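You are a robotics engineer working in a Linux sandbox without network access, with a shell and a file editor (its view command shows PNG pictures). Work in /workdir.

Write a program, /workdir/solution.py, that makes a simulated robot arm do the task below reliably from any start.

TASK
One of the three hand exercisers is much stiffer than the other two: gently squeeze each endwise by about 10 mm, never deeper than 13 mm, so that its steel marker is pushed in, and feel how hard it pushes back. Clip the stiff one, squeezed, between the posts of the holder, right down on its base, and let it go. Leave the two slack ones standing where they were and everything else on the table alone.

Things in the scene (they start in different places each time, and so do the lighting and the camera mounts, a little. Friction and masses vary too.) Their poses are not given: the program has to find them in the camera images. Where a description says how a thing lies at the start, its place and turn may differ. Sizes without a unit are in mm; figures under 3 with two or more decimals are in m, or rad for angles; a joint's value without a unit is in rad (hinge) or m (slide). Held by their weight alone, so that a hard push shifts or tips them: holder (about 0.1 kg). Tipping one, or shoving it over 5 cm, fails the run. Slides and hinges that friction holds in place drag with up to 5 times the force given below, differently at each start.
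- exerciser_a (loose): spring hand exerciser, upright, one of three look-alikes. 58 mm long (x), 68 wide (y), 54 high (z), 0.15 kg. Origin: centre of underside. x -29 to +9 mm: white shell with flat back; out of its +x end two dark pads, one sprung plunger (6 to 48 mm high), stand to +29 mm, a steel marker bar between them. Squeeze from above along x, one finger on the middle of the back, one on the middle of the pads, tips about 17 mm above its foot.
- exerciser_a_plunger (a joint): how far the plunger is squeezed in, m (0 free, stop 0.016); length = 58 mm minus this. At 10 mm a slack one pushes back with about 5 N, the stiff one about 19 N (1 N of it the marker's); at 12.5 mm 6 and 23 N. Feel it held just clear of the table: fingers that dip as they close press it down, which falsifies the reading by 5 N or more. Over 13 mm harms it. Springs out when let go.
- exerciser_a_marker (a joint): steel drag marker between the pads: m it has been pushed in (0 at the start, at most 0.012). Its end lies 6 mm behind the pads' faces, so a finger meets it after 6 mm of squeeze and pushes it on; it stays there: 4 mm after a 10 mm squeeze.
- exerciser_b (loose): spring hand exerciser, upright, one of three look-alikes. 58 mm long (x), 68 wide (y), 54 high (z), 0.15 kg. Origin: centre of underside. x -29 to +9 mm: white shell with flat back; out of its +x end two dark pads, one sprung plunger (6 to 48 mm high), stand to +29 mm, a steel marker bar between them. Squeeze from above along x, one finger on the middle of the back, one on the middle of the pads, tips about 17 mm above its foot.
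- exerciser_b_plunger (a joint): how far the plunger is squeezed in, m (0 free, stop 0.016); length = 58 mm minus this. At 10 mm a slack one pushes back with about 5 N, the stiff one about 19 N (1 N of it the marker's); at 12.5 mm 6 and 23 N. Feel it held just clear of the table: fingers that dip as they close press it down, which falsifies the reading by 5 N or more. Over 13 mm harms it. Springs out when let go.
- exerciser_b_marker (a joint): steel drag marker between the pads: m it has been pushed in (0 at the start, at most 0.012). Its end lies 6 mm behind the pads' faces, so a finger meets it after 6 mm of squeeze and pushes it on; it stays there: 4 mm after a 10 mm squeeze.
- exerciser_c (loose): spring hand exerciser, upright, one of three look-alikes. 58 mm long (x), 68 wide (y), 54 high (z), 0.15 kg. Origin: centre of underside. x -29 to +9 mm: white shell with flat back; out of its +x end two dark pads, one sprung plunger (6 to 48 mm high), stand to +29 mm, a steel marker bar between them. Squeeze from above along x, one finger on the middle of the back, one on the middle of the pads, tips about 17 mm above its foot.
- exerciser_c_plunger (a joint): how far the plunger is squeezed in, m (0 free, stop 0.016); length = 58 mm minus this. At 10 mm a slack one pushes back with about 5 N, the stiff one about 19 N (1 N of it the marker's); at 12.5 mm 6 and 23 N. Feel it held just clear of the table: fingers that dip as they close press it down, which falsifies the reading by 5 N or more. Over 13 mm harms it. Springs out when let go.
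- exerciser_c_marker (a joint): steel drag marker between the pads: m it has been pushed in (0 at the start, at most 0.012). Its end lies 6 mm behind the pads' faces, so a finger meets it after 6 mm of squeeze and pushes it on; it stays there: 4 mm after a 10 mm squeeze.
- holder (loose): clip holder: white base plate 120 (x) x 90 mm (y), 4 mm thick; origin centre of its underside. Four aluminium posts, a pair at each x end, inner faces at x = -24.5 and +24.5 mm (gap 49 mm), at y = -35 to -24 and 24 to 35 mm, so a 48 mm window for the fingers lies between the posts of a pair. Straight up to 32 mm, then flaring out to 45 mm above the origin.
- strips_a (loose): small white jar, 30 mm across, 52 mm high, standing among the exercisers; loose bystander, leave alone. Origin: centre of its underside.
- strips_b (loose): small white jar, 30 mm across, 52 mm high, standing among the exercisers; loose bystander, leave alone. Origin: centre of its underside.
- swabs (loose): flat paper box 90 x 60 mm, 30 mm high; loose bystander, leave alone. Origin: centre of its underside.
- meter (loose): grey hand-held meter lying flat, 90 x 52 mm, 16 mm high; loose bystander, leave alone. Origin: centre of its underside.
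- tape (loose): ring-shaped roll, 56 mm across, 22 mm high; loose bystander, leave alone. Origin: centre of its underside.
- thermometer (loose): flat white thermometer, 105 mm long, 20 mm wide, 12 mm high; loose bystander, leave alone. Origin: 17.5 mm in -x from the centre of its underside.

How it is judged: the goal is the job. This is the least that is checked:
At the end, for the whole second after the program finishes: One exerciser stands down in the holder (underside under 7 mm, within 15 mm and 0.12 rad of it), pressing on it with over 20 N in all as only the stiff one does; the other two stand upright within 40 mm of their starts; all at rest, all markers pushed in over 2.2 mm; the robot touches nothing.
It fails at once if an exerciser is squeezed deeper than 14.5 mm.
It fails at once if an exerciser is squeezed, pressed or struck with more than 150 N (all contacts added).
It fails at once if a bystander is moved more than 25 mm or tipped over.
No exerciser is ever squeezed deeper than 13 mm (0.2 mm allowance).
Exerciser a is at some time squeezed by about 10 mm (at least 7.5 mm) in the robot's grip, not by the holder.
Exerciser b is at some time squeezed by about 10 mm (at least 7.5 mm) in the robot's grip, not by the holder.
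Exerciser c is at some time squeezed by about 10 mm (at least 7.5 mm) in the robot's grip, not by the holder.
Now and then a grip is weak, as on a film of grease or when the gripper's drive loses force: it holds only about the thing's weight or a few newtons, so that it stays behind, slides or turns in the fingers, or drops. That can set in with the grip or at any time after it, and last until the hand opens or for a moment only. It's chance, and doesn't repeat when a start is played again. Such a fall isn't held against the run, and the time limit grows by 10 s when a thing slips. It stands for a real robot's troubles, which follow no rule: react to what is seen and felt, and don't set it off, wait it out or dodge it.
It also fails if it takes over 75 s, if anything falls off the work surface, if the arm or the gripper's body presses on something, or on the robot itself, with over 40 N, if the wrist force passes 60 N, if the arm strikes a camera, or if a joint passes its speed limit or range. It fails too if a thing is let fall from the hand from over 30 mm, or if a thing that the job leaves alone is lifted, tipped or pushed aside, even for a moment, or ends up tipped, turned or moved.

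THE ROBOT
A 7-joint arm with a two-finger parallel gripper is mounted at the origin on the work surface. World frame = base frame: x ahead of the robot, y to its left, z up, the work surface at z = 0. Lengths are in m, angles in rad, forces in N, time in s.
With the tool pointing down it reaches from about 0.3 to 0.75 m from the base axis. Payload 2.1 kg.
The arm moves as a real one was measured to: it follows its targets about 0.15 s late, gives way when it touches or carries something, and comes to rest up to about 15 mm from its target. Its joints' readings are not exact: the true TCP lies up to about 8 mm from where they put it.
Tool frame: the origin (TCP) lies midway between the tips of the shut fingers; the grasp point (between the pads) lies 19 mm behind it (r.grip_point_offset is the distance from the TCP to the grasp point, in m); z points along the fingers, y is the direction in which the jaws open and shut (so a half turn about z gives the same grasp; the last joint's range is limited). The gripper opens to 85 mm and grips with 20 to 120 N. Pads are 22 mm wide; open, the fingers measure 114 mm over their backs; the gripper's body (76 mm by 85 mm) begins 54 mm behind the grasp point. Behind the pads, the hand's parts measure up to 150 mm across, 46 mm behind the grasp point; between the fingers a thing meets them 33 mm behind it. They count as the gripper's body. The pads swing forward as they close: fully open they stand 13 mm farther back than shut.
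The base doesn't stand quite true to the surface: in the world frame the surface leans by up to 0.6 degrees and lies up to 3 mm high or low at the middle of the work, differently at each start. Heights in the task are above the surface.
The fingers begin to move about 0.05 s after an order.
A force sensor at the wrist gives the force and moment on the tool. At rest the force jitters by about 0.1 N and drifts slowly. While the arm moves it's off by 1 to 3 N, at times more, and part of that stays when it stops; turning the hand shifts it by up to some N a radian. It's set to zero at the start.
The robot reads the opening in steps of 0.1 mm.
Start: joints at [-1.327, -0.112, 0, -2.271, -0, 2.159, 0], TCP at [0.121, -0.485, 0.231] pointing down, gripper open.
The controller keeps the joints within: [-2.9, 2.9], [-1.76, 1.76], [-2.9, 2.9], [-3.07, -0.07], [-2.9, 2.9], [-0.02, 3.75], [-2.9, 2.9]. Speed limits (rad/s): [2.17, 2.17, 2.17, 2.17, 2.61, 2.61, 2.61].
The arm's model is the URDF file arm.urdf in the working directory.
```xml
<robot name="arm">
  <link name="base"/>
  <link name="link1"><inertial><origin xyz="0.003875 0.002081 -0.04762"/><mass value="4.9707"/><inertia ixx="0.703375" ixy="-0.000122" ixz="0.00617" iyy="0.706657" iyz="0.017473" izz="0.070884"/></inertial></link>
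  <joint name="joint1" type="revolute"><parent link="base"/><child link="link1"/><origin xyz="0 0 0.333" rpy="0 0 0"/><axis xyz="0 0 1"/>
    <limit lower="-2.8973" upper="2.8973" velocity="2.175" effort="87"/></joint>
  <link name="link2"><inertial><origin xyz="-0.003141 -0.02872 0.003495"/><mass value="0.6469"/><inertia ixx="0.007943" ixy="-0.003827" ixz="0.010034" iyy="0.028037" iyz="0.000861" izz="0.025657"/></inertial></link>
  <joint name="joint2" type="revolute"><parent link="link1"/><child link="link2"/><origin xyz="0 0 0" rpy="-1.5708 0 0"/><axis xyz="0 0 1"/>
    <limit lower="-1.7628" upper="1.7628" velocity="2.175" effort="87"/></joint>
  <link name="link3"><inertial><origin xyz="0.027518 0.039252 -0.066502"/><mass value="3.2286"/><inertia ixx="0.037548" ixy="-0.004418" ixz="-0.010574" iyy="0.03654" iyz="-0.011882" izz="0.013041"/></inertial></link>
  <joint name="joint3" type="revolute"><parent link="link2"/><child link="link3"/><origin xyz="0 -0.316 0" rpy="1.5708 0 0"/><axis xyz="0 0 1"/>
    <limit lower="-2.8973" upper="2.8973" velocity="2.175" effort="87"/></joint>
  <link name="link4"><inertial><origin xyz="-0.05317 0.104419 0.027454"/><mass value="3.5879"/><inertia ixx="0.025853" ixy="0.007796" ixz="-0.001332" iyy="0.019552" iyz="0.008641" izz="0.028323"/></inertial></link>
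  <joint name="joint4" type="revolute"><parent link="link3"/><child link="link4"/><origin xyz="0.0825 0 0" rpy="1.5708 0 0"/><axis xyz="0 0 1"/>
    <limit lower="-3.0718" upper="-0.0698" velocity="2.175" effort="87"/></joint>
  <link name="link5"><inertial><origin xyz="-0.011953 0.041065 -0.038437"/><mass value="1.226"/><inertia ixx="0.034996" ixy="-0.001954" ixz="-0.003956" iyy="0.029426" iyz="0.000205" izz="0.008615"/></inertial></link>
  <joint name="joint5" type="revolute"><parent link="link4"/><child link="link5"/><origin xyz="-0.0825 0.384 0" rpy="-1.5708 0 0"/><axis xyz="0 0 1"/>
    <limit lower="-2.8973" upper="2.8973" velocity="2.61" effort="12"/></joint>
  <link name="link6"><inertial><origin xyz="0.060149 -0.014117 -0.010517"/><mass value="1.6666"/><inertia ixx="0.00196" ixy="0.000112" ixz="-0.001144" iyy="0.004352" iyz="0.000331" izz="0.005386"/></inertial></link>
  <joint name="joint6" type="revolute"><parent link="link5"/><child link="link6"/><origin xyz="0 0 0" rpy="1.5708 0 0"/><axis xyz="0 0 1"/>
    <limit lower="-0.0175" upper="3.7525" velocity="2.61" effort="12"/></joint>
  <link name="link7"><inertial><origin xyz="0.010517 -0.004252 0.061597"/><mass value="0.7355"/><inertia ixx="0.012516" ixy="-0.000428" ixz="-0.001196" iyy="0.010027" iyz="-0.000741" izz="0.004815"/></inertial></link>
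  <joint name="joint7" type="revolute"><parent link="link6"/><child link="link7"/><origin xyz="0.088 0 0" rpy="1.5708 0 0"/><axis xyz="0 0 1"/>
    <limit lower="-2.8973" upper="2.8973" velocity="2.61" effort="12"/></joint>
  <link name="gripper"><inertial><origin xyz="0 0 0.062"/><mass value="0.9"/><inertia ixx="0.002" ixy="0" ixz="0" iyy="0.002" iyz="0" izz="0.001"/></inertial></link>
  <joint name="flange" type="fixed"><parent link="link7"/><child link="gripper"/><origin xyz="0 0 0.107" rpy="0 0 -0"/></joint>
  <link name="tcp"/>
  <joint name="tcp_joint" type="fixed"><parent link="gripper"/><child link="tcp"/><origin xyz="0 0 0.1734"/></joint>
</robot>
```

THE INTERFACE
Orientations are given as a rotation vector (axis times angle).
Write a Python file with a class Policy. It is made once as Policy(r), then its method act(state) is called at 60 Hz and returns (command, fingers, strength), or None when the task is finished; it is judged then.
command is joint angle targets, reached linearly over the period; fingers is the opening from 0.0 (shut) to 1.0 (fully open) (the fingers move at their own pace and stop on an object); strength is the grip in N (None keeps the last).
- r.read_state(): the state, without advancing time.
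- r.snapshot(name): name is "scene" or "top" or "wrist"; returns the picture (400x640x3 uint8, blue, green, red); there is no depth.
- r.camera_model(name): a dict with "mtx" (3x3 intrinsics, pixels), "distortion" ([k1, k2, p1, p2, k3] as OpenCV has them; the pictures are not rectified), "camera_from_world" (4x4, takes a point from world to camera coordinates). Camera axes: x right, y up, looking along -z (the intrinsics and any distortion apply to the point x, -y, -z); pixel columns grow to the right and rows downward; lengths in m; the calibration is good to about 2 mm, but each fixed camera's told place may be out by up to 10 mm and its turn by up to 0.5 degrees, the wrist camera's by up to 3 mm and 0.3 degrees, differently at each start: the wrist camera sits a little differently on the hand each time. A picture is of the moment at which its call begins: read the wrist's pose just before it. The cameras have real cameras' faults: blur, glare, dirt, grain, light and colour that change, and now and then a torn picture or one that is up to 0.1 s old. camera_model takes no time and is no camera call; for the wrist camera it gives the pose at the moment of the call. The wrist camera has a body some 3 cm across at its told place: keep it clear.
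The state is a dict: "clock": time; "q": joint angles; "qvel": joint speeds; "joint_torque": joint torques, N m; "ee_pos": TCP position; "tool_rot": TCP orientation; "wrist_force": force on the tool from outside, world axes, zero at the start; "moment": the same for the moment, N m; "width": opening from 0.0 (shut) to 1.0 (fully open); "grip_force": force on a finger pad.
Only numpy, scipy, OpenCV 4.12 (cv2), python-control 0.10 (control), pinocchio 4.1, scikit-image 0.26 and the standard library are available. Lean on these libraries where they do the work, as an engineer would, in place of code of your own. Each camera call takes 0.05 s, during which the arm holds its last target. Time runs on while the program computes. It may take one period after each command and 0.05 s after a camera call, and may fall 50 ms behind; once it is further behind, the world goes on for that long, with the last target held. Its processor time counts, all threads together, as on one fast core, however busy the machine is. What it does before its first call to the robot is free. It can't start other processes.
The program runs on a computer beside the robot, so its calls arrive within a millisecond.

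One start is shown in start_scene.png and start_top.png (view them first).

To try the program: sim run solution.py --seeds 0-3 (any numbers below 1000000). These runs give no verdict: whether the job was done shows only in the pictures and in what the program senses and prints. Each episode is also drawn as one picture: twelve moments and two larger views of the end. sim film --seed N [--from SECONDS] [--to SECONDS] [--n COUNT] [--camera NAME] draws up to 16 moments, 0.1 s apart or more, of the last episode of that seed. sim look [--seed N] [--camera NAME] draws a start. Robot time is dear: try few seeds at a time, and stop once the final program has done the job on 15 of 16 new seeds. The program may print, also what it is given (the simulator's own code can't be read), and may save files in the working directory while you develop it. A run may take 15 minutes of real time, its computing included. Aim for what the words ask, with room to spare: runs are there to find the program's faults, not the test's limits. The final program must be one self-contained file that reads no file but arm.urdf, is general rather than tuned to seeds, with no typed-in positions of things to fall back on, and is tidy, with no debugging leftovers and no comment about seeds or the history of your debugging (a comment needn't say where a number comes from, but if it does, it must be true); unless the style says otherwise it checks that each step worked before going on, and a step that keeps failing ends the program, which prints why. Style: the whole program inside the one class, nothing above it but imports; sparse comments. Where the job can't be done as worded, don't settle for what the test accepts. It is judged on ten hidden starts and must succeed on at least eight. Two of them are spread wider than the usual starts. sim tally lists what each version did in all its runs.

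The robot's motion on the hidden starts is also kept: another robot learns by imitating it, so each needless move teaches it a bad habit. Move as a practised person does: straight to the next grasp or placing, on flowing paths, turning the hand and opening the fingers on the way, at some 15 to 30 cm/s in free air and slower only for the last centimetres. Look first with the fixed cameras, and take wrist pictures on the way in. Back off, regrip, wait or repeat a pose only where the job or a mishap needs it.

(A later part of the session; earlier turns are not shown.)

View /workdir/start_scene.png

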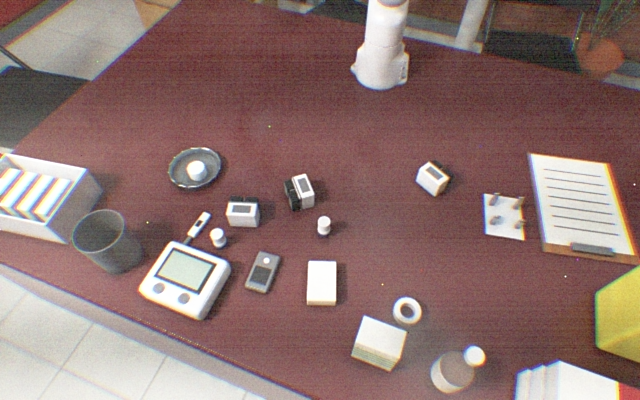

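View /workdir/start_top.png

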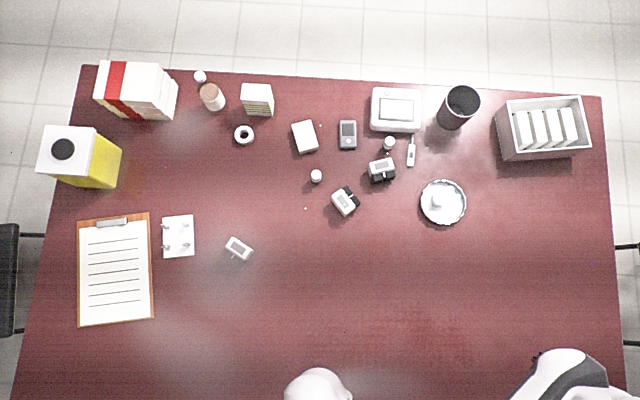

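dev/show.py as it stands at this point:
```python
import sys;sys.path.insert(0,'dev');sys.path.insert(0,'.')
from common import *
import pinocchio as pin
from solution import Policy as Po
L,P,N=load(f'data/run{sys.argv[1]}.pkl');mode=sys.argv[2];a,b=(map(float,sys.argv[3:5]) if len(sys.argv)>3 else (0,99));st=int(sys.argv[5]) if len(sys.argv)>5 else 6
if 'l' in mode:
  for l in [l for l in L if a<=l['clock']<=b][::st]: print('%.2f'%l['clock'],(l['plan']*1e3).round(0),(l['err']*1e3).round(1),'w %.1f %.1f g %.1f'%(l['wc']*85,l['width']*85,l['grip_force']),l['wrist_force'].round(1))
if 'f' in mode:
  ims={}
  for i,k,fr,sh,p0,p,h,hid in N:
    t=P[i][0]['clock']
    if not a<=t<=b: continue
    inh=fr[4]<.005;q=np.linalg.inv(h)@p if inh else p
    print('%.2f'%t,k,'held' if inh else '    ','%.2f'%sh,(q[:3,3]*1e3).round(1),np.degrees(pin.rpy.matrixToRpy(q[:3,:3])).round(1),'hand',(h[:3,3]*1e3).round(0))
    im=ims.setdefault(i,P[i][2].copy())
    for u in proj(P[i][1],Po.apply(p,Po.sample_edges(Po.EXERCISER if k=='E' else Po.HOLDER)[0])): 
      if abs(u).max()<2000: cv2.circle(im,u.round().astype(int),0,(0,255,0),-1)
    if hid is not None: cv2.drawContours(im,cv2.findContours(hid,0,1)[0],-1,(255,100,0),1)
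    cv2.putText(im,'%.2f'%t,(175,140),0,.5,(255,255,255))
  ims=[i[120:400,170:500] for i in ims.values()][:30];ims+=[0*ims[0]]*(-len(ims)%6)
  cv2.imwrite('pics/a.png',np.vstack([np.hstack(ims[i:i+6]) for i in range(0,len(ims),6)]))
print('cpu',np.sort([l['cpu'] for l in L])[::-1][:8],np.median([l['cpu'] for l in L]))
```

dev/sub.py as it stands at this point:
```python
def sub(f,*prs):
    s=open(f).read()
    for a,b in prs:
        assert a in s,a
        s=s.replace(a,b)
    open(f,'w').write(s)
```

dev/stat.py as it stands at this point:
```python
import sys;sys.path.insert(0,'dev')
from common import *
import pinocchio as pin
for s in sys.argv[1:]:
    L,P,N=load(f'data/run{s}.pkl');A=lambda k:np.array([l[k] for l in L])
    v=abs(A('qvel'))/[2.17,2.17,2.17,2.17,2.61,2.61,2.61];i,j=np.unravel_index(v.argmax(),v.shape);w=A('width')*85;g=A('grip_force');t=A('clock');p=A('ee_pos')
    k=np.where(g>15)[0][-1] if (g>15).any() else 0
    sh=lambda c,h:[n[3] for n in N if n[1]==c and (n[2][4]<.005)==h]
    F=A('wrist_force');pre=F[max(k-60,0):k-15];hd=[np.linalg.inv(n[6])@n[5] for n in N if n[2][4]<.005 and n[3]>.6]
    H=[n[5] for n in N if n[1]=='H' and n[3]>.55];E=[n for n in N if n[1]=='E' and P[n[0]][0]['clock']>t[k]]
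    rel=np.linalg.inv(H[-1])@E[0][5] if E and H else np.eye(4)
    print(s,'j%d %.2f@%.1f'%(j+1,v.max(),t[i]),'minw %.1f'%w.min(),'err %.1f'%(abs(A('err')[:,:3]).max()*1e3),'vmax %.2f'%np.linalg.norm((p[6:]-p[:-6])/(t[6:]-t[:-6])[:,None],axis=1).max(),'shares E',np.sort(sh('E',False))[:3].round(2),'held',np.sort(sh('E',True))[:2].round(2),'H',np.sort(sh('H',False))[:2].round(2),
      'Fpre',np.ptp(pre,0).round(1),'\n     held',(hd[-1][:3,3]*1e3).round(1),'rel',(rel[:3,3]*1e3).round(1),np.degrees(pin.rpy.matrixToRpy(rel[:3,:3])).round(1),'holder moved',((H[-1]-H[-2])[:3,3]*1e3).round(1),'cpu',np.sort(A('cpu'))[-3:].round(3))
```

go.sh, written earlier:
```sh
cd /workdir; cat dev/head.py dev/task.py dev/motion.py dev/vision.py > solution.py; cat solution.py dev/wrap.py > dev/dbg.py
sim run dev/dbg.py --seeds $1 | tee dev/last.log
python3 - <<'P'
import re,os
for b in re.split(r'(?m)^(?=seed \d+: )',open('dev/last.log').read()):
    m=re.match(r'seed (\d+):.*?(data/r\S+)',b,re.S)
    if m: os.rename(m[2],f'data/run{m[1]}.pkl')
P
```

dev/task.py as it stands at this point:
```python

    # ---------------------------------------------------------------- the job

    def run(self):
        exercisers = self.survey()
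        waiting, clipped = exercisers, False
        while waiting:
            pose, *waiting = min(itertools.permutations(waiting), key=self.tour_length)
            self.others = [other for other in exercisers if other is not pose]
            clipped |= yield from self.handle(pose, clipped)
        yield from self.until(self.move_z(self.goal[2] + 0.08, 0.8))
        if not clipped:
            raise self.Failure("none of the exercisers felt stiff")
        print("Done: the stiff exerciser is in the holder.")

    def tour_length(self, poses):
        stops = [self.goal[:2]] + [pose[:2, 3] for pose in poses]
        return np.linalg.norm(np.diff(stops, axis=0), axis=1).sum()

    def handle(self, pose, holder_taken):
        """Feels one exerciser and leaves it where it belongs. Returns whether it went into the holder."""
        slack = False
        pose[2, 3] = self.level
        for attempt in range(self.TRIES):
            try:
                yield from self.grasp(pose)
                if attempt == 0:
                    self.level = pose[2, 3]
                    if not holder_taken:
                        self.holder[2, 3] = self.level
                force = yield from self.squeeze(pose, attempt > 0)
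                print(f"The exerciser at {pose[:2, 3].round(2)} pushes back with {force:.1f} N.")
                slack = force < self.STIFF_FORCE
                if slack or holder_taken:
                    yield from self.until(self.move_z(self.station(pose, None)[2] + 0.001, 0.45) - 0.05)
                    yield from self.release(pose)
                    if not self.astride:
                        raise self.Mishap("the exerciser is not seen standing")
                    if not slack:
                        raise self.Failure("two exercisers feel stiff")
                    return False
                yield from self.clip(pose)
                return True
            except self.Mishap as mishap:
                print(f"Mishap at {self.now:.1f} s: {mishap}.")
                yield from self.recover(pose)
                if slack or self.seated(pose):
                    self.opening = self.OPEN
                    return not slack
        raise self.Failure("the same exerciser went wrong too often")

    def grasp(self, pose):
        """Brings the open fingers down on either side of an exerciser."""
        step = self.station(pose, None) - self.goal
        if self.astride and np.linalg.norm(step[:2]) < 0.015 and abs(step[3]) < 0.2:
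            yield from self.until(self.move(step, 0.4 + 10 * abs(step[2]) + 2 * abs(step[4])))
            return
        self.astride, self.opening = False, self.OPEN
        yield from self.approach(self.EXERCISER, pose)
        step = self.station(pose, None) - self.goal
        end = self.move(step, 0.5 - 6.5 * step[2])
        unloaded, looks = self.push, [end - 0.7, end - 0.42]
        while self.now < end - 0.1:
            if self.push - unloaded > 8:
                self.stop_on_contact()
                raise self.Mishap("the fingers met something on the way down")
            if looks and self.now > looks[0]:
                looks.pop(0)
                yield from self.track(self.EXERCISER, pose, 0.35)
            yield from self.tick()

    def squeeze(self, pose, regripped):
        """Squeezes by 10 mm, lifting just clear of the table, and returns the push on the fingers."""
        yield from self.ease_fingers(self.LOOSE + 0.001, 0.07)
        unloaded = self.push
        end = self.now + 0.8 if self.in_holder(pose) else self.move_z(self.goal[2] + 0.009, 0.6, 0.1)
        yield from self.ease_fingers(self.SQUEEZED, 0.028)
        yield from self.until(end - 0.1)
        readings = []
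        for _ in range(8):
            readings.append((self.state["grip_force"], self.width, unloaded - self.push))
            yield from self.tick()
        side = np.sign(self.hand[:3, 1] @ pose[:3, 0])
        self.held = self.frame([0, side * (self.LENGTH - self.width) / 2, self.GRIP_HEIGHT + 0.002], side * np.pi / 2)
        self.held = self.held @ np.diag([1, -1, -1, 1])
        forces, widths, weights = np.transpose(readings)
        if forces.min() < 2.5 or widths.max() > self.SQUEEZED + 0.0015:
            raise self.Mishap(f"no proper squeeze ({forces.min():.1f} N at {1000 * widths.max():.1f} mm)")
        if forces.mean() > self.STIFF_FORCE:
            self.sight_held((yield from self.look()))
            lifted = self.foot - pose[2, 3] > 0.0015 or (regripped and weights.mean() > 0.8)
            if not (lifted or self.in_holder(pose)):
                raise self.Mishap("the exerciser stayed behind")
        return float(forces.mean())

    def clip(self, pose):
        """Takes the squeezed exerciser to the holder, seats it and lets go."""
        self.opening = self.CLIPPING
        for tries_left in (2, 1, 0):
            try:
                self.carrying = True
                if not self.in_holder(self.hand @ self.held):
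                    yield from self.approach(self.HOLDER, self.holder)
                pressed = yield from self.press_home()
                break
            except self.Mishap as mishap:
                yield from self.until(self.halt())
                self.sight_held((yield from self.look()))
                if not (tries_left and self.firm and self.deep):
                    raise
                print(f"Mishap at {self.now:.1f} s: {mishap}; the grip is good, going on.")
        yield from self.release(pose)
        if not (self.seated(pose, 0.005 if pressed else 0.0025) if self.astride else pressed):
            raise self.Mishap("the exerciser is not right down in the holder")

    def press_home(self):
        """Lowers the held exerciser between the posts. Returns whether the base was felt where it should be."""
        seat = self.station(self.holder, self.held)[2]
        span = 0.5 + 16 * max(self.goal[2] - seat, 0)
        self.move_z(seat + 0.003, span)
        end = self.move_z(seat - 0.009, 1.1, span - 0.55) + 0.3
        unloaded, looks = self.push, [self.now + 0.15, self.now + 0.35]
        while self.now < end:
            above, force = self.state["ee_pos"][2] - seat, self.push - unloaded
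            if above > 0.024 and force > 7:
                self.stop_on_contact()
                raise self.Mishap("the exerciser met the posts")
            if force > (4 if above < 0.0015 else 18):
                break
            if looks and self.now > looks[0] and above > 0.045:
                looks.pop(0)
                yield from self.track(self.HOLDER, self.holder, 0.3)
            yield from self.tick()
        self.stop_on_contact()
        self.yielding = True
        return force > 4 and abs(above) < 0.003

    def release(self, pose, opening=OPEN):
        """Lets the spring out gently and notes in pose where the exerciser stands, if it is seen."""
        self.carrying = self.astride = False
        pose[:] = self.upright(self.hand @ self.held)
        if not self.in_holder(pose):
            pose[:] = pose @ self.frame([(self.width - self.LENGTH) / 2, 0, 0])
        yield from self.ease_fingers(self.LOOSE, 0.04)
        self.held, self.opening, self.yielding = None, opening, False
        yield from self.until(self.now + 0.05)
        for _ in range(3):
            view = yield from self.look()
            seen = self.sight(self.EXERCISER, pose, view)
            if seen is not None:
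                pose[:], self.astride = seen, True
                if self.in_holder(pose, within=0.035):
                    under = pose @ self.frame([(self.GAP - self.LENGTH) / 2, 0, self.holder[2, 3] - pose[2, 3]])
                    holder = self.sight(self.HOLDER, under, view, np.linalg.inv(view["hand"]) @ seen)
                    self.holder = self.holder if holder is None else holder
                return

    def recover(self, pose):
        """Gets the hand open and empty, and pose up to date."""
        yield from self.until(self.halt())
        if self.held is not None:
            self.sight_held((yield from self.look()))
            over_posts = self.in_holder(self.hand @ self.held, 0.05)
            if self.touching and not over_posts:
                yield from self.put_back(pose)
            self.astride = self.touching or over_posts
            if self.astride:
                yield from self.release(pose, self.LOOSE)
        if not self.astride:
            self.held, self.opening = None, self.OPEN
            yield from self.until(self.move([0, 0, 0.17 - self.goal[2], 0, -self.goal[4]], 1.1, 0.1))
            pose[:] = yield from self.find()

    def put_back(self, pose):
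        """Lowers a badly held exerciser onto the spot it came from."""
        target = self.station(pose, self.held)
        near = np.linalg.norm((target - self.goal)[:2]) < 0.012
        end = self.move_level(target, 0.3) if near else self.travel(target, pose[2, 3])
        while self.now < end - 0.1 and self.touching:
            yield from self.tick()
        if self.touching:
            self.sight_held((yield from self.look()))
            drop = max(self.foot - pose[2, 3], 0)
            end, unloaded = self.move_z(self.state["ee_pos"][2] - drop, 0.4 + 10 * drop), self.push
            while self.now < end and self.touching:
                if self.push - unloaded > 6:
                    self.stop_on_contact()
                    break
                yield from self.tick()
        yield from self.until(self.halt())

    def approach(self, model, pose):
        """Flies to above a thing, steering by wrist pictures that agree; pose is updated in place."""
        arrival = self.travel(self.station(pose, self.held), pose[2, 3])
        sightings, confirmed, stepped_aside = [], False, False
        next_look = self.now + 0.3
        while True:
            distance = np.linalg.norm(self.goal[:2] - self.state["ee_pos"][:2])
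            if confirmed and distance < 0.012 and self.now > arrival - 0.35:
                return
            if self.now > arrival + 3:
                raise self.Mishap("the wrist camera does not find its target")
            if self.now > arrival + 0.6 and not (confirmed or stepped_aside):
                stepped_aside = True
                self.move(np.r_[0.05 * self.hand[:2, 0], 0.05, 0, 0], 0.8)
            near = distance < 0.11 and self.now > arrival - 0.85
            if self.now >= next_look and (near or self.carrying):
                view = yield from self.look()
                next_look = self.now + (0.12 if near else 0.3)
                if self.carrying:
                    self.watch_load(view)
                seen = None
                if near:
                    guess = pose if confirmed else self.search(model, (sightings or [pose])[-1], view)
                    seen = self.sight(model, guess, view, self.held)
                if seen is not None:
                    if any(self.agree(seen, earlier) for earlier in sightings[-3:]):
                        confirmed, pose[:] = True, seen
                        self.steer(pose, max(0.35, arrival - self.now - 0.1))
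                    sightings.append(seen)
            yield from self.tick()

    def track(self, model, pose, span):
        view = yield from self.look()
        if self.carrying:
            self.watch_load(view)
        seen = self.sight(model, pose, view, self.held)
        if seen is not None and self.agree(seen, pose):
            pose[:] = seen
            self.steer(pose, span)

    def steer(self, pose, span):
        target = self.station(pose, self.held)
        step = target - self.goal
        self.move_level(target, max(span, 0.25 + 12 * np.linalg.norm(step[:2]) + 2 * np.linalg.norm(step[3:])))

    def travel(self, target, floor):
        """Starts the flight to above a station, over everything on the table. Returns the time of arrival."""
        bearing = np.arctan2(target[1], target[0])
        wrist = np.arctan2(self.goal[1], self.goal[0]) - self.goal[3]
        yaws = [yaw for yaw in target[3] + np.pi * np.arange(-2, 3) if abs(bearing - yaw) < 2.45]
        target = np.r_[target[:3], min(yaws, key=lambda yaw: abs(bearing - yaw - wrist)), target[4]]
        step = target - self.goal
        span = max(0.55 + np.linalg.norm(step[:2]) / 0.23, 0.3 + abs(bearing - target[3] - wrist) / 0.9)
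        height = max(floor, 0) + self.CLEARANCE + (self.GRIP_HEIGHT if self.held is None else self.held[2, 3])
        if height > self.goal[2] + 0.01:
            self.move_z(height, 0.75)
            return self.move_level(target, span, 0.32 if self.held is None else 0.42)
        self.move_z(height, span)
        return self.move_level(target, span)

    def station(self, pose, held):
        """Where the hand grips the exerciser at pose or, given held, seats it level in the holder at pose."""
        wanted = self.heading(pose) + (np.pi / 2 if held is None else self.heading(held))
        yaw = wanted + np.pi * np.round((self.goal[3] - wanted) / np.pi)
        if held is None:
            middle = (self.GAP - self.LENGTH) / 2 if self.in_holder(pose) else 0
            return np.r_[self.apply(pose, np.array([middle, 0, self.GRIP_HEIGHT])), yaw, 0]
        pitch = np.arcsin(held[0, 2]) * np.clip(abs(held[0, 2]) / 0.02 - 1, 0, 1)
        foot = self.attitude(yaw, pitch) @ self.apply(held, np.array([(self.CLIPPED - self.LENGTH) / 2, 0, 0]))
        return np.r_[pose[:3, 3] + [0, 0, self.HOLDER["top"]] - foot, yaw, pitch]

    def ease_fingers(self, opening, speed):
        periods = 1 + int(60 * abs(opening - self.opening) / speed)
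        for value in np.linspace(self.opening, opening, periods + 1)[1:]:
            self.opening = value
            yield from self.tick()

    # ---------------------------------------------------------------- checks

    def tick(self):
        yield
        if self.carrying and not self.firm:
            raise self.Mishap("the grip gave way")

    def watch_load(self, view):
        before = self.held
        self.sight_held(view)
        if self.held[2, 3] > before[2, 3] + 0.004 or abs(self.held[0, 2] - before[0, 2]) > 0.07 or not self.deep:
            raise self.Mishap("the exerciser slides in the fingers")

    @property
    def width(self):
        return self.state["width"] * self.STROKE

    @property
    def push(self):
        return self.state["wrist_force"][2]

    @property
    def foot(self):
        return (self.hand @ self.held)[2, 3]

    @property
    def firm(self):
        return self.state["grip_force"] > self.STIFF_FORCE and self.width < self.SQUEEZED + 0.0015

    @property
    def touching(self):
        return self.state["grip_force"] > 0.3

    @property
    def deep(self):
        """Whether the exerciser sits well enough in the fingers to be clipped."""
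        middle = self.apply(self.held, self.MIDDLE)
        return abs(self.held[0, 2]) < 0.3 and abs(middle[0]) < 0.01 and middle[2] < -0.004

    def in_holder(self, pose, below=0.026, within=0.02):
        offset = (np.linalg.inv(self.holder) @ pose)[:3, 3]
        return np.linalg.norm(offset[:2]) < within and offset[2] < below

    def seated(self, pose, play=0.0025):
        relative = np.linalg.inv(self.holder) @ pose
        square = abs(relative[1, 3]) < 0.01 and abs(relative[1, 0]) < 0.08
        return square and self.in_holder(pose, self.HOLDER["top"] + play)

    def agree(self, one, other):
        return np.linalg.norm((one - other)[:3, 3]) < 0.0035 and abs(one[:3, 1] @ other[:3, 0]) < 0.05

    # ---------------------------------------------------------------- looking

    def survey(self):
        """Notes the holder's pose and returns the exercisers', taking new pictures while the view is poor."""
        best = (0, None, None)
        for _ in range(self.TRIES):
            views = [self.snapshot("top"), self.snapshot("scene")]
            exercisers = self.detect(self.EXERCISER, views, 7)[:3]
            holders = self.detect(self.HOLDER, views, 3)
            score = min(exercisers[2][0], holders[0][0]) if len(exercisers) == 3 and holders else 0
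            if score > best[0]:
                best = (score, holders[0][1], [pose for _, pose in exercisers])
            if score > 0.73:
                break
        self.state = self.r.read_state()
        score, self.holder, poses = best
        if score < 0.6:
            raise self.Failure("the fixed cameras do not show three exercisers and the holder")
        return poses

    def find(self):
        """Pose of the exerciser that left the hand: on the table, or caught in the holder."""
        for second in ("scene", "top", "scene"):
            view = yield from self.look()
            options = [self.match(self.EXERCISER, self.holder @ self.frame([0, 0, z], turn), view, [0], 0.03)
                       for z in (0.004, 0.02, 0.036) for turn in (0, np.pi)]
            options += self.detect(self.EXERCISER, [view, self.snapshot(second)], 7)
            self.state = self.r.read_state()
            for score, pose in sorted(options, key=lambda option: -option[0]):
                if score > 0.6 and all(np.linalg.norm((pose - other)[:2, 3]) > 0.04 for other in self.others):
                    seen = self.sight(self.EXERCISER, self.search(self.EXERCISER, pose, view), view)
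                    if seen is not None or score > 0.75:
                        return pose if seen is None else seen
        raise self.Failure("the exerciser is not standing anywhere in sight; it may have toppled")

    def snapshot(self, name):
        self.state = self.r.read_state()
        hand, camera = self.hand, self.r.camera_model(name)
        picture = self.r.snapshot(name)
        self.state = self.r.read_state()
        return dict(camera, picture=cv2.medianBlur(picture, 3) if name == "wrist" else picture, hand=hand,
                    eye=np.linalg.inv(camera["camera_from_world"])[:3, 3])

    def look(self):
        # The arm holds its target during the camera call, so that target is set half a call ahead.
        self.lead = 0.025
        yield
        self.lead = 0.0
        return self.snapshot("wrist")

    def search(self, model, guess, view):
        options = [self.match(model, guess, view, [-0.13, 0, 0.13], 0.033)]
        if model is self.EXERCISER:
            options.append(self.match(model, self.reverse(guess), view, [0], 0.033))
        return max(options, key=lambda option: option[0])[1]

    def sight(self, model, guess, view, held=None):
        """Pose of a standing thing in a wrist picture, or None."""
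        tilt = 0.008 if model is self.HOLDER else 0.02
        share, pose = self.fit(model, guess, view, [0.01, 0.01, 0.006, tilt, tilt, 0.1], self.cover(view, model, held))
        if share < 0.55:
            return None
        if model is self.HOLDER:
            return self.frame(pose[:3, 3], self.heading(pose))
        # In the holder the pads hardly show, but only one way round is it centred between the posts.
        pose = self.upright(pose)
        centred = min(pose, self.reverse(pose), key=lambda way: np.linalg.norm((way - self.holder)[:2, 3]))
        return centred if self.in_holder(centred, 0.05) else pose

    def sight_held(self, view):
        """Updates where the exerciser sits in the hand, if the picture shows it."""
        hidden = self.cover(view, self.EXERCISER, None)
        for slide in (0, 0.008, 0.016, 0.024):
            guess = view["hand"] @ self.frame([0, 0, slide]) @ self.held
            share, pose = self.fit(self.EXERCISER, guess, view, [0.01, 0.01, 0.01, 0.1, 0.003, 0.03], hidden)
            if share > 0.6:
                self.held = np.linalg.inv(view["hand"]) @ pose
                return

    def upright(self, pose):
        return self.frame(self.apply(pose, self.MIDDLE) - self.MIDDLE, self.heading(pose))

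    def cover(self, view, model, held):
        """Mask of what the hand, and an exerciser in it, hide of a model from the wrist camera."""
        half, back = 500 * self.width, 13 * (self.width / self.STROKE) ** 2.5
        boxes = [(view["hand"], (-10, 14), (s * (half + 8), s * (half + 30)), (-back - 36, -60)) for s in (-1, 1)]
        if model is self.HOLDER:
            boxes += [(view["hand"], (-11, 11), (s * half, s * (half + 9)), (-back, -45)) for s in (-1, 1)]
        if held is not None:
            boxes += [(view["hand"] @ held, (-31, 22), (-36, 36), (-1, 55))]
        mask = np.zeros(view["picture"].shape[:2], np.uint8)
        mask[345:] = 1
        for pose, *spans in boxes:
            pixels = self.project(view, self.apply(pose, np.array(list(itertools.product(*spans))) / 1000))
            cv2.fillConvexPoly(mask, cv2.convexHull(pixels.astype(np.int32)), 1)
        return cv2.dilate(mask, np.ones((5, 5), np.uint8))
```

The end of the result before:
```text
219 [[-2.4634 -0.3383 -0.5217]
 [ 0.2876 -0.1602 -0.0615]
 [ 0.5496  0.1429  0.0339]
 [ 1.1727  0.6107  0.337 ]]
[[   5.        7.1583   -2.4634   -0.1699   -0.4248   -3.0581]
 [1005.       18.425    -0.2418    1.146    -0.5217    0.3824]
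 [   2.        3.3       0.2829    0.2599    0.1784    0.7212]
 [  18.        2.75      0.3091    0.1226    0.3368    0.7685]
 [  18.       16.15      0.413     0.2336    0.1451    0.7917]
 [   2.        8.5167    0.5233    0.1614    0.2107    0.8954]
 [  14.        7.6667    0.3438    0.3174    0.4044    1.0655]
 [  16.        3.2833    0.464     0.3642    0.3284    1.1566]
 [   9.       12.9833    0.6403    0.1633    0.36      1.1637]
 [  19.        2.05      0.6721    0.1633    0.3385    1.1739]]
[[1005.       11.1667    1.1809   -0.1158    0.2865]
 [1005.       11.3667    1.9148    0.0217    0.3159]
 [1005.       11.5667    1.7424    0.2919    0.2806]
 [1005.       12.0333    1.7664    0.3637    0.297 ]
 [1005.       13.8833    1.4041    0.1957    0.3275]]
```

```bash
cd /workdir; python3 dev/show.py 5 f 6.9 8.6 | head; python3 - <<'E'
import sys;sys.path.insert(0,'dev')
from sub import sub
sub('dev/task.py',('''        return centred if self.in_holder(centred, 0.05) else pose
''','''        if self.in_holder(centred, 0.05):
            return centred
        fingers_clear = view["hand"][2, 3] - pose[2, 3] > 0.06
        if fingers_clear and self.pad_likeness(self.reverse(pose), view) > self.pad_likeness(pose, view) + 0.3:
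            return self.reverse(pose)
        return pose

    def pad_likeness(self, pose, view):
        """How much the pads' place looks like them: dark, not red, with a bright marker in between."""
        grid = np.dstack(np.broadcast_arrays([13, 15, 17], np.c_[[0, -24, -18, -12, 12, 18, 24]], 48)) / 1000
        pixels = self.project(view, self.apply(pose, grid)).astype(np.float32)
        colours = np.log(cv2.remap(view["picture"], pixels, None, cv2.INTER_LINEAR, borderMode=cv2.BORDER_REPLICATE) + 8.0)
        _, green, red = np.median(colours[1:], (0, 1))
        marker = np.median(colours[0, :, 1])
        return (marker - green) + (green - red) - red
'''.replace('''        colours = np.log(cv2.remap(view["picture"], pixels, None, cv2.INTER_LINEAR, borderMode=cv2.BORDER_REPLICATE) + 8.0)
''','''        colours = cv2.remap(view["picture"], pixels, None, cv2.INTER_LINEAR, borderMode=cv2.BORDER_REPLICATE)
        colours = np.log(colours + 8.0)
''').replace('''        _, green, red = np.median(colours[1:], (0, 1))
        marker = np.median(colours[0, :, 1])
        return (marker - green) + (green - red) - red
''','''        return np.median(colours[0, :, 1]) - 2 * np.median(colours[1:, :, 2])
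''').replace("dark, not red, with a bright marker in between.","little red light, with a bright marker in between.")))
E
bash dev/go.sh 1005; python3 dev/stat.py 1005
```

View /workdir/pics/a.png

```text
7.16 E      0.96 [493.9 -90.7  -0.4] [  -0.7   -1.  -110.6] hand [ 603. -109.   86.]
7.36 E      0.96 [503.9 -67.7   0.1] [-0.1  0.4 69.2] hand [563. -91.  86.]
7.56 E      0.96 [504.8 -67.3   0.6] [-0.5  0.2 70. ] hand [527. -75.  87.]
8.04 E      0.96 [505.4 -66.5  -0.4] [-0.4  0.  70.4] hand [504. -67.  76.]
8.32 E      0.96 [506.1 -65.8  -0.3] [-0.8  0.1 70.4] hand [504. -67.  38.]
cpu [0.4454 0.0471 0.0464 0.0441 0.0428 0.0415 0.0412 0.0399] 0.0
seed 1005: ran (21.21 s, 0.14 s of it while the program computed)
  peaks (forces smoothed over 0.04 s; joint_speed as a share of its limit): {'wrist_N': 6.14, 'joint_speed': 0.39}
  printed:
    The exerciser at [ 0.52 -0.06] pushes back with 20.1 N.
    The exerciser at [0.51 0.07] pushes back with 6.1 N.
    The exerciser at [0.61 0.11] pushes back with 5.9 N.
    Done: the stiff exerciser is in the holder.
    data/r218735225_31669.pkl
seed 1005 drawn, picture: /workdir/pics/film_76_1005.png
1 run
1005 j1 0.39@1.8 minw 47.0 err 3.0 vmax 0.36 shares E [0.53 0.76 0.91] held [0.88 0.88] H [0.86 0.97] Fpre [2.  1.7 2. ] 
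     held [ 0.2 -7.2 17. ] rel [ 4.9 -0.3  2.9] [-1.   0.3 -0.1] holder moved [-0.2  0.6 -0.2] cpu [0.036 0.036 0.29 ]
```

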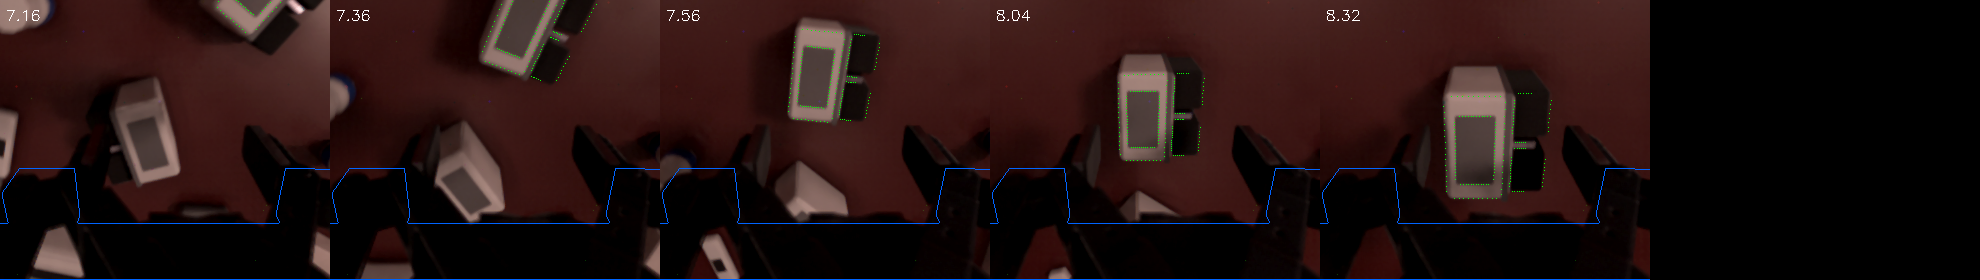

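```bash
cd /workdir; md5sum solution.py; sim run solution.py --seeds 2000-2015 > dev/final.log; grep -v drawn dev/final.log | sed 's/(forces.*limit)//; s/The exerciser at//; s/pushes back with//' | grep -v printed; python3 - <<'E'
import re,cv2,numpy as np
fs=re.findall(r'picture: (\S+)',open('/workdir/dev/final.log').read())
for k in range(2):
    ims=[]
    for f in fs[8*k:8*k+8]:
        im=cv2.imread(f);a=cv2.resize(im[:225,:300],(480,360),interpolation=cv2.INTER_CUBIC);b=cv2.resize(im[450:675,900:],(480,360),interpolation=cv2.INTER_CUBIC);cv2.putText(a,f[-8:-4],(380,25),0,.8,(0,255,255),2);ims.append(np.hstack([a,b]))
    cv2.imwrite(f'/workdir/pics/m{k}.png',np.vstack([np.hstack(ims[i:i+2]) for i in range(0,8,2)]))
E
```

View /workdir/pics/m0.png

View /workdir/pics/m1.png

```text
946afc0db9c3abd05a39ad2f3bb5b7bc  solution.py
seed 2000: ran (21.19 s, 0.16 s of it while the program computed)
  peaks : {'wrist_N': 3.61, 'joint_speed': 0.38}
     [ 0.47 -0.12]  19.0 N.
     [ 0.62 -0.03]  5.5 N.
     [0.4  0.15]  6.3 N.
    Done: the stiff exerciser is in the holder.
seed 2001: ran (21.54 s, 0.16 s of it while the program computed)
  peaks : {'wrist_N': 5.0, 'joint_speed': 0.57}
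     [ 0.51 -0.21]  7.7 N.
     [ 0.55 -0.08]  5.1 N.
     [0.53 0.09]  17.8 N.
    Done: the stiff exerciser is in the holder.
seed 2002: ran (22.17 s, 0.22 s of it while the program computed)
  peaks : {'wrist_N': 5.47, 'joint_speed': 0.56}
     [ 0.56 -0.28]  6.9 N.
     [ 0.45 -0.12]  6.3 N.
     [0.61 0.12]  19.1 N.
    Done: the stiff exerciser is in the holder.
seed 2003: ran (25.82 s, 0.23 s of it while the program computed)
  peaks : {'wrist_N': 4.03, 'joint_speed': 0.54}
     [ 0.57 -0.04]  17.8 N.
     [0.41 0.24]  5.4 N.
     [0.68 0.04]  5.8 N.
    Done: the stiff exerciser is in the holder.
seed 2004: ran (21.68 s, 0.1 s of it while the program computed)
  peaks : {'wrist_N': 4.44, 'joint_speed': 0.58}
     [ 0.47 -0.16]  5.0 N.
     [0.56 0.01]  18.9 N.
     [0.56 0.24]  7.7 N.
    Done: the stiff exerciser is in the holder.
seed 2005: ran (21.77 s, 0.12 s of it while the program computed)
  peaks : {'wrist_N': 4.98, 'joint_speed': 0.55}
     [ 0.54 -0.23]  18.6 N.
     [0.59 0.07]  6.8 N.
     [ 0.48 -0.04]  7.1 N.
    Done: the stiff exerciser is in the holder.
seed 2006: ran (22.42 s, 0.12 s of it while the program computed)
  peaks : {'wrist_N': 5.59, 'joint_speed': 0.55}
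     [ 0.58 -0.18]  20.2 N.
     [0.66 0.19]  5.5 N.
     [ 0.63 -0.08]  7.8 N.
    Done: the stiff exerciser is in the holder.
seed 2007: ran (22.75 s, 0.15 s of it while the program computed)
  peaks : {'wrist_N': 3.53, 'joint_speed': 0.4}
     [ 0.49 -0.25]  7.9 N.
     [0.6  0.07]  18.8 N.
     [0.63 0.17]  6.0 N.
    Done: the stiff exerciser is in the holder.
seed 2008: ran (21.47 s, 0.1 s of it while the program computed)
  peaks : {'wrist_N': 5.08, 'joint_speed': 0.45}
     [ 0.6  -0.16]  6.6 N.
     [0.59 0.09]  19.7 N.
     [0.45 0.07]  7.0 N.
    Done: the stiff exerciser is in the holder.
seed 2009: ran (22.66 s, 0.46 s of it while the program computed)
  peaks : {'wrist_N': 14.57, 'joint_speed': 0.56}
     [ 0.42 -0.16]  19.9 N.
    Mishap at 10.8 s: the fingers met something on the way down.
    Mishap at 13.8 s: the fingers met something on the way down.
    Mishap at 16.7 s: the fingers met something on the way down.
    Mishap at 19.7 s: the fingers met something on the way down.
    Stopped: the same exerciser went wrong too often
seed 2010: ran (21.6 s, 0.12 s of it while the program computed)
  peaks : {'wrist_N': 4.74, 'joint_speed': 0.55}
     [ 0.5  -0.05]  20.0 N.
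     [0.64 0.14]  6.6 N.
     [ 0.64 -0.04]  7.9 N.
    Done: the stiff exerciser is in the holder.
seed 2011: ran (22.84 s, 0.12 s of it while the program computed)
  peaks : {'wrist_N': 5.34, 'joint_speed': 0.54}
     [ 0.51 -0.1 ]  6.7 N.
     [ 0.67 -0.11]  7.3 N.
     [0.54 0.17]  20.1 N.
    Done: the stiff exerciser is in the holder.
seed 2012: ran (21.47 s, 0.12 s of it while the program computed)
  peaks : {'wrist_N': 3.49, 'joint_speed': 0.47}
     [ 0.48 -0.1 ]  6.0 N.
     [0.54 0.13]  7.4 N.
     [0.7  0.07]  18.8 N.
    Done: the stiff exerciser is in the holder.
seed 2013: ran (23.81 s, 0.07 s of it while the program computed)
  peaks : {'wrist_N': 4.92, 'joint_speed': 0.55}
     [ 0.54 -0.22]  19.2 N.
    Mishap at 8.9 s: the exerciser slides in the fingers; the grip is good, going on.
     [0.68 0.21]  6.4 N.
     [ 0.49 -0.12]  6.6 N.
    Done: the stiff exerciser is in the holder.
seed 2014: ran (20.48 s, 0.08 s of it while the program computed)
  peaks : {'wrist_N': 5.06, 'joint_speed': 0.55}
     [ 0.59 -0.24]  19.7 N.
     [ 0.65 -0.02]  6.3 N.
     [0.56 0.08]  6.1 N.
    Done: the stiff exerciser is in the holder.
seed 2015: ran (21.97 s, 0.17 s of it while the program computed)
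  peaks : {'wrist_N': 5.69, 'joint_speed': 0.57}
     [ 0.62 -0.1 ]  19.1 N.
     [0.64 0.01]  5.4 N.
     [0.56 0.19]  7.7 N.
    Done: the stiff exerciser is in the holder.
16 run
```

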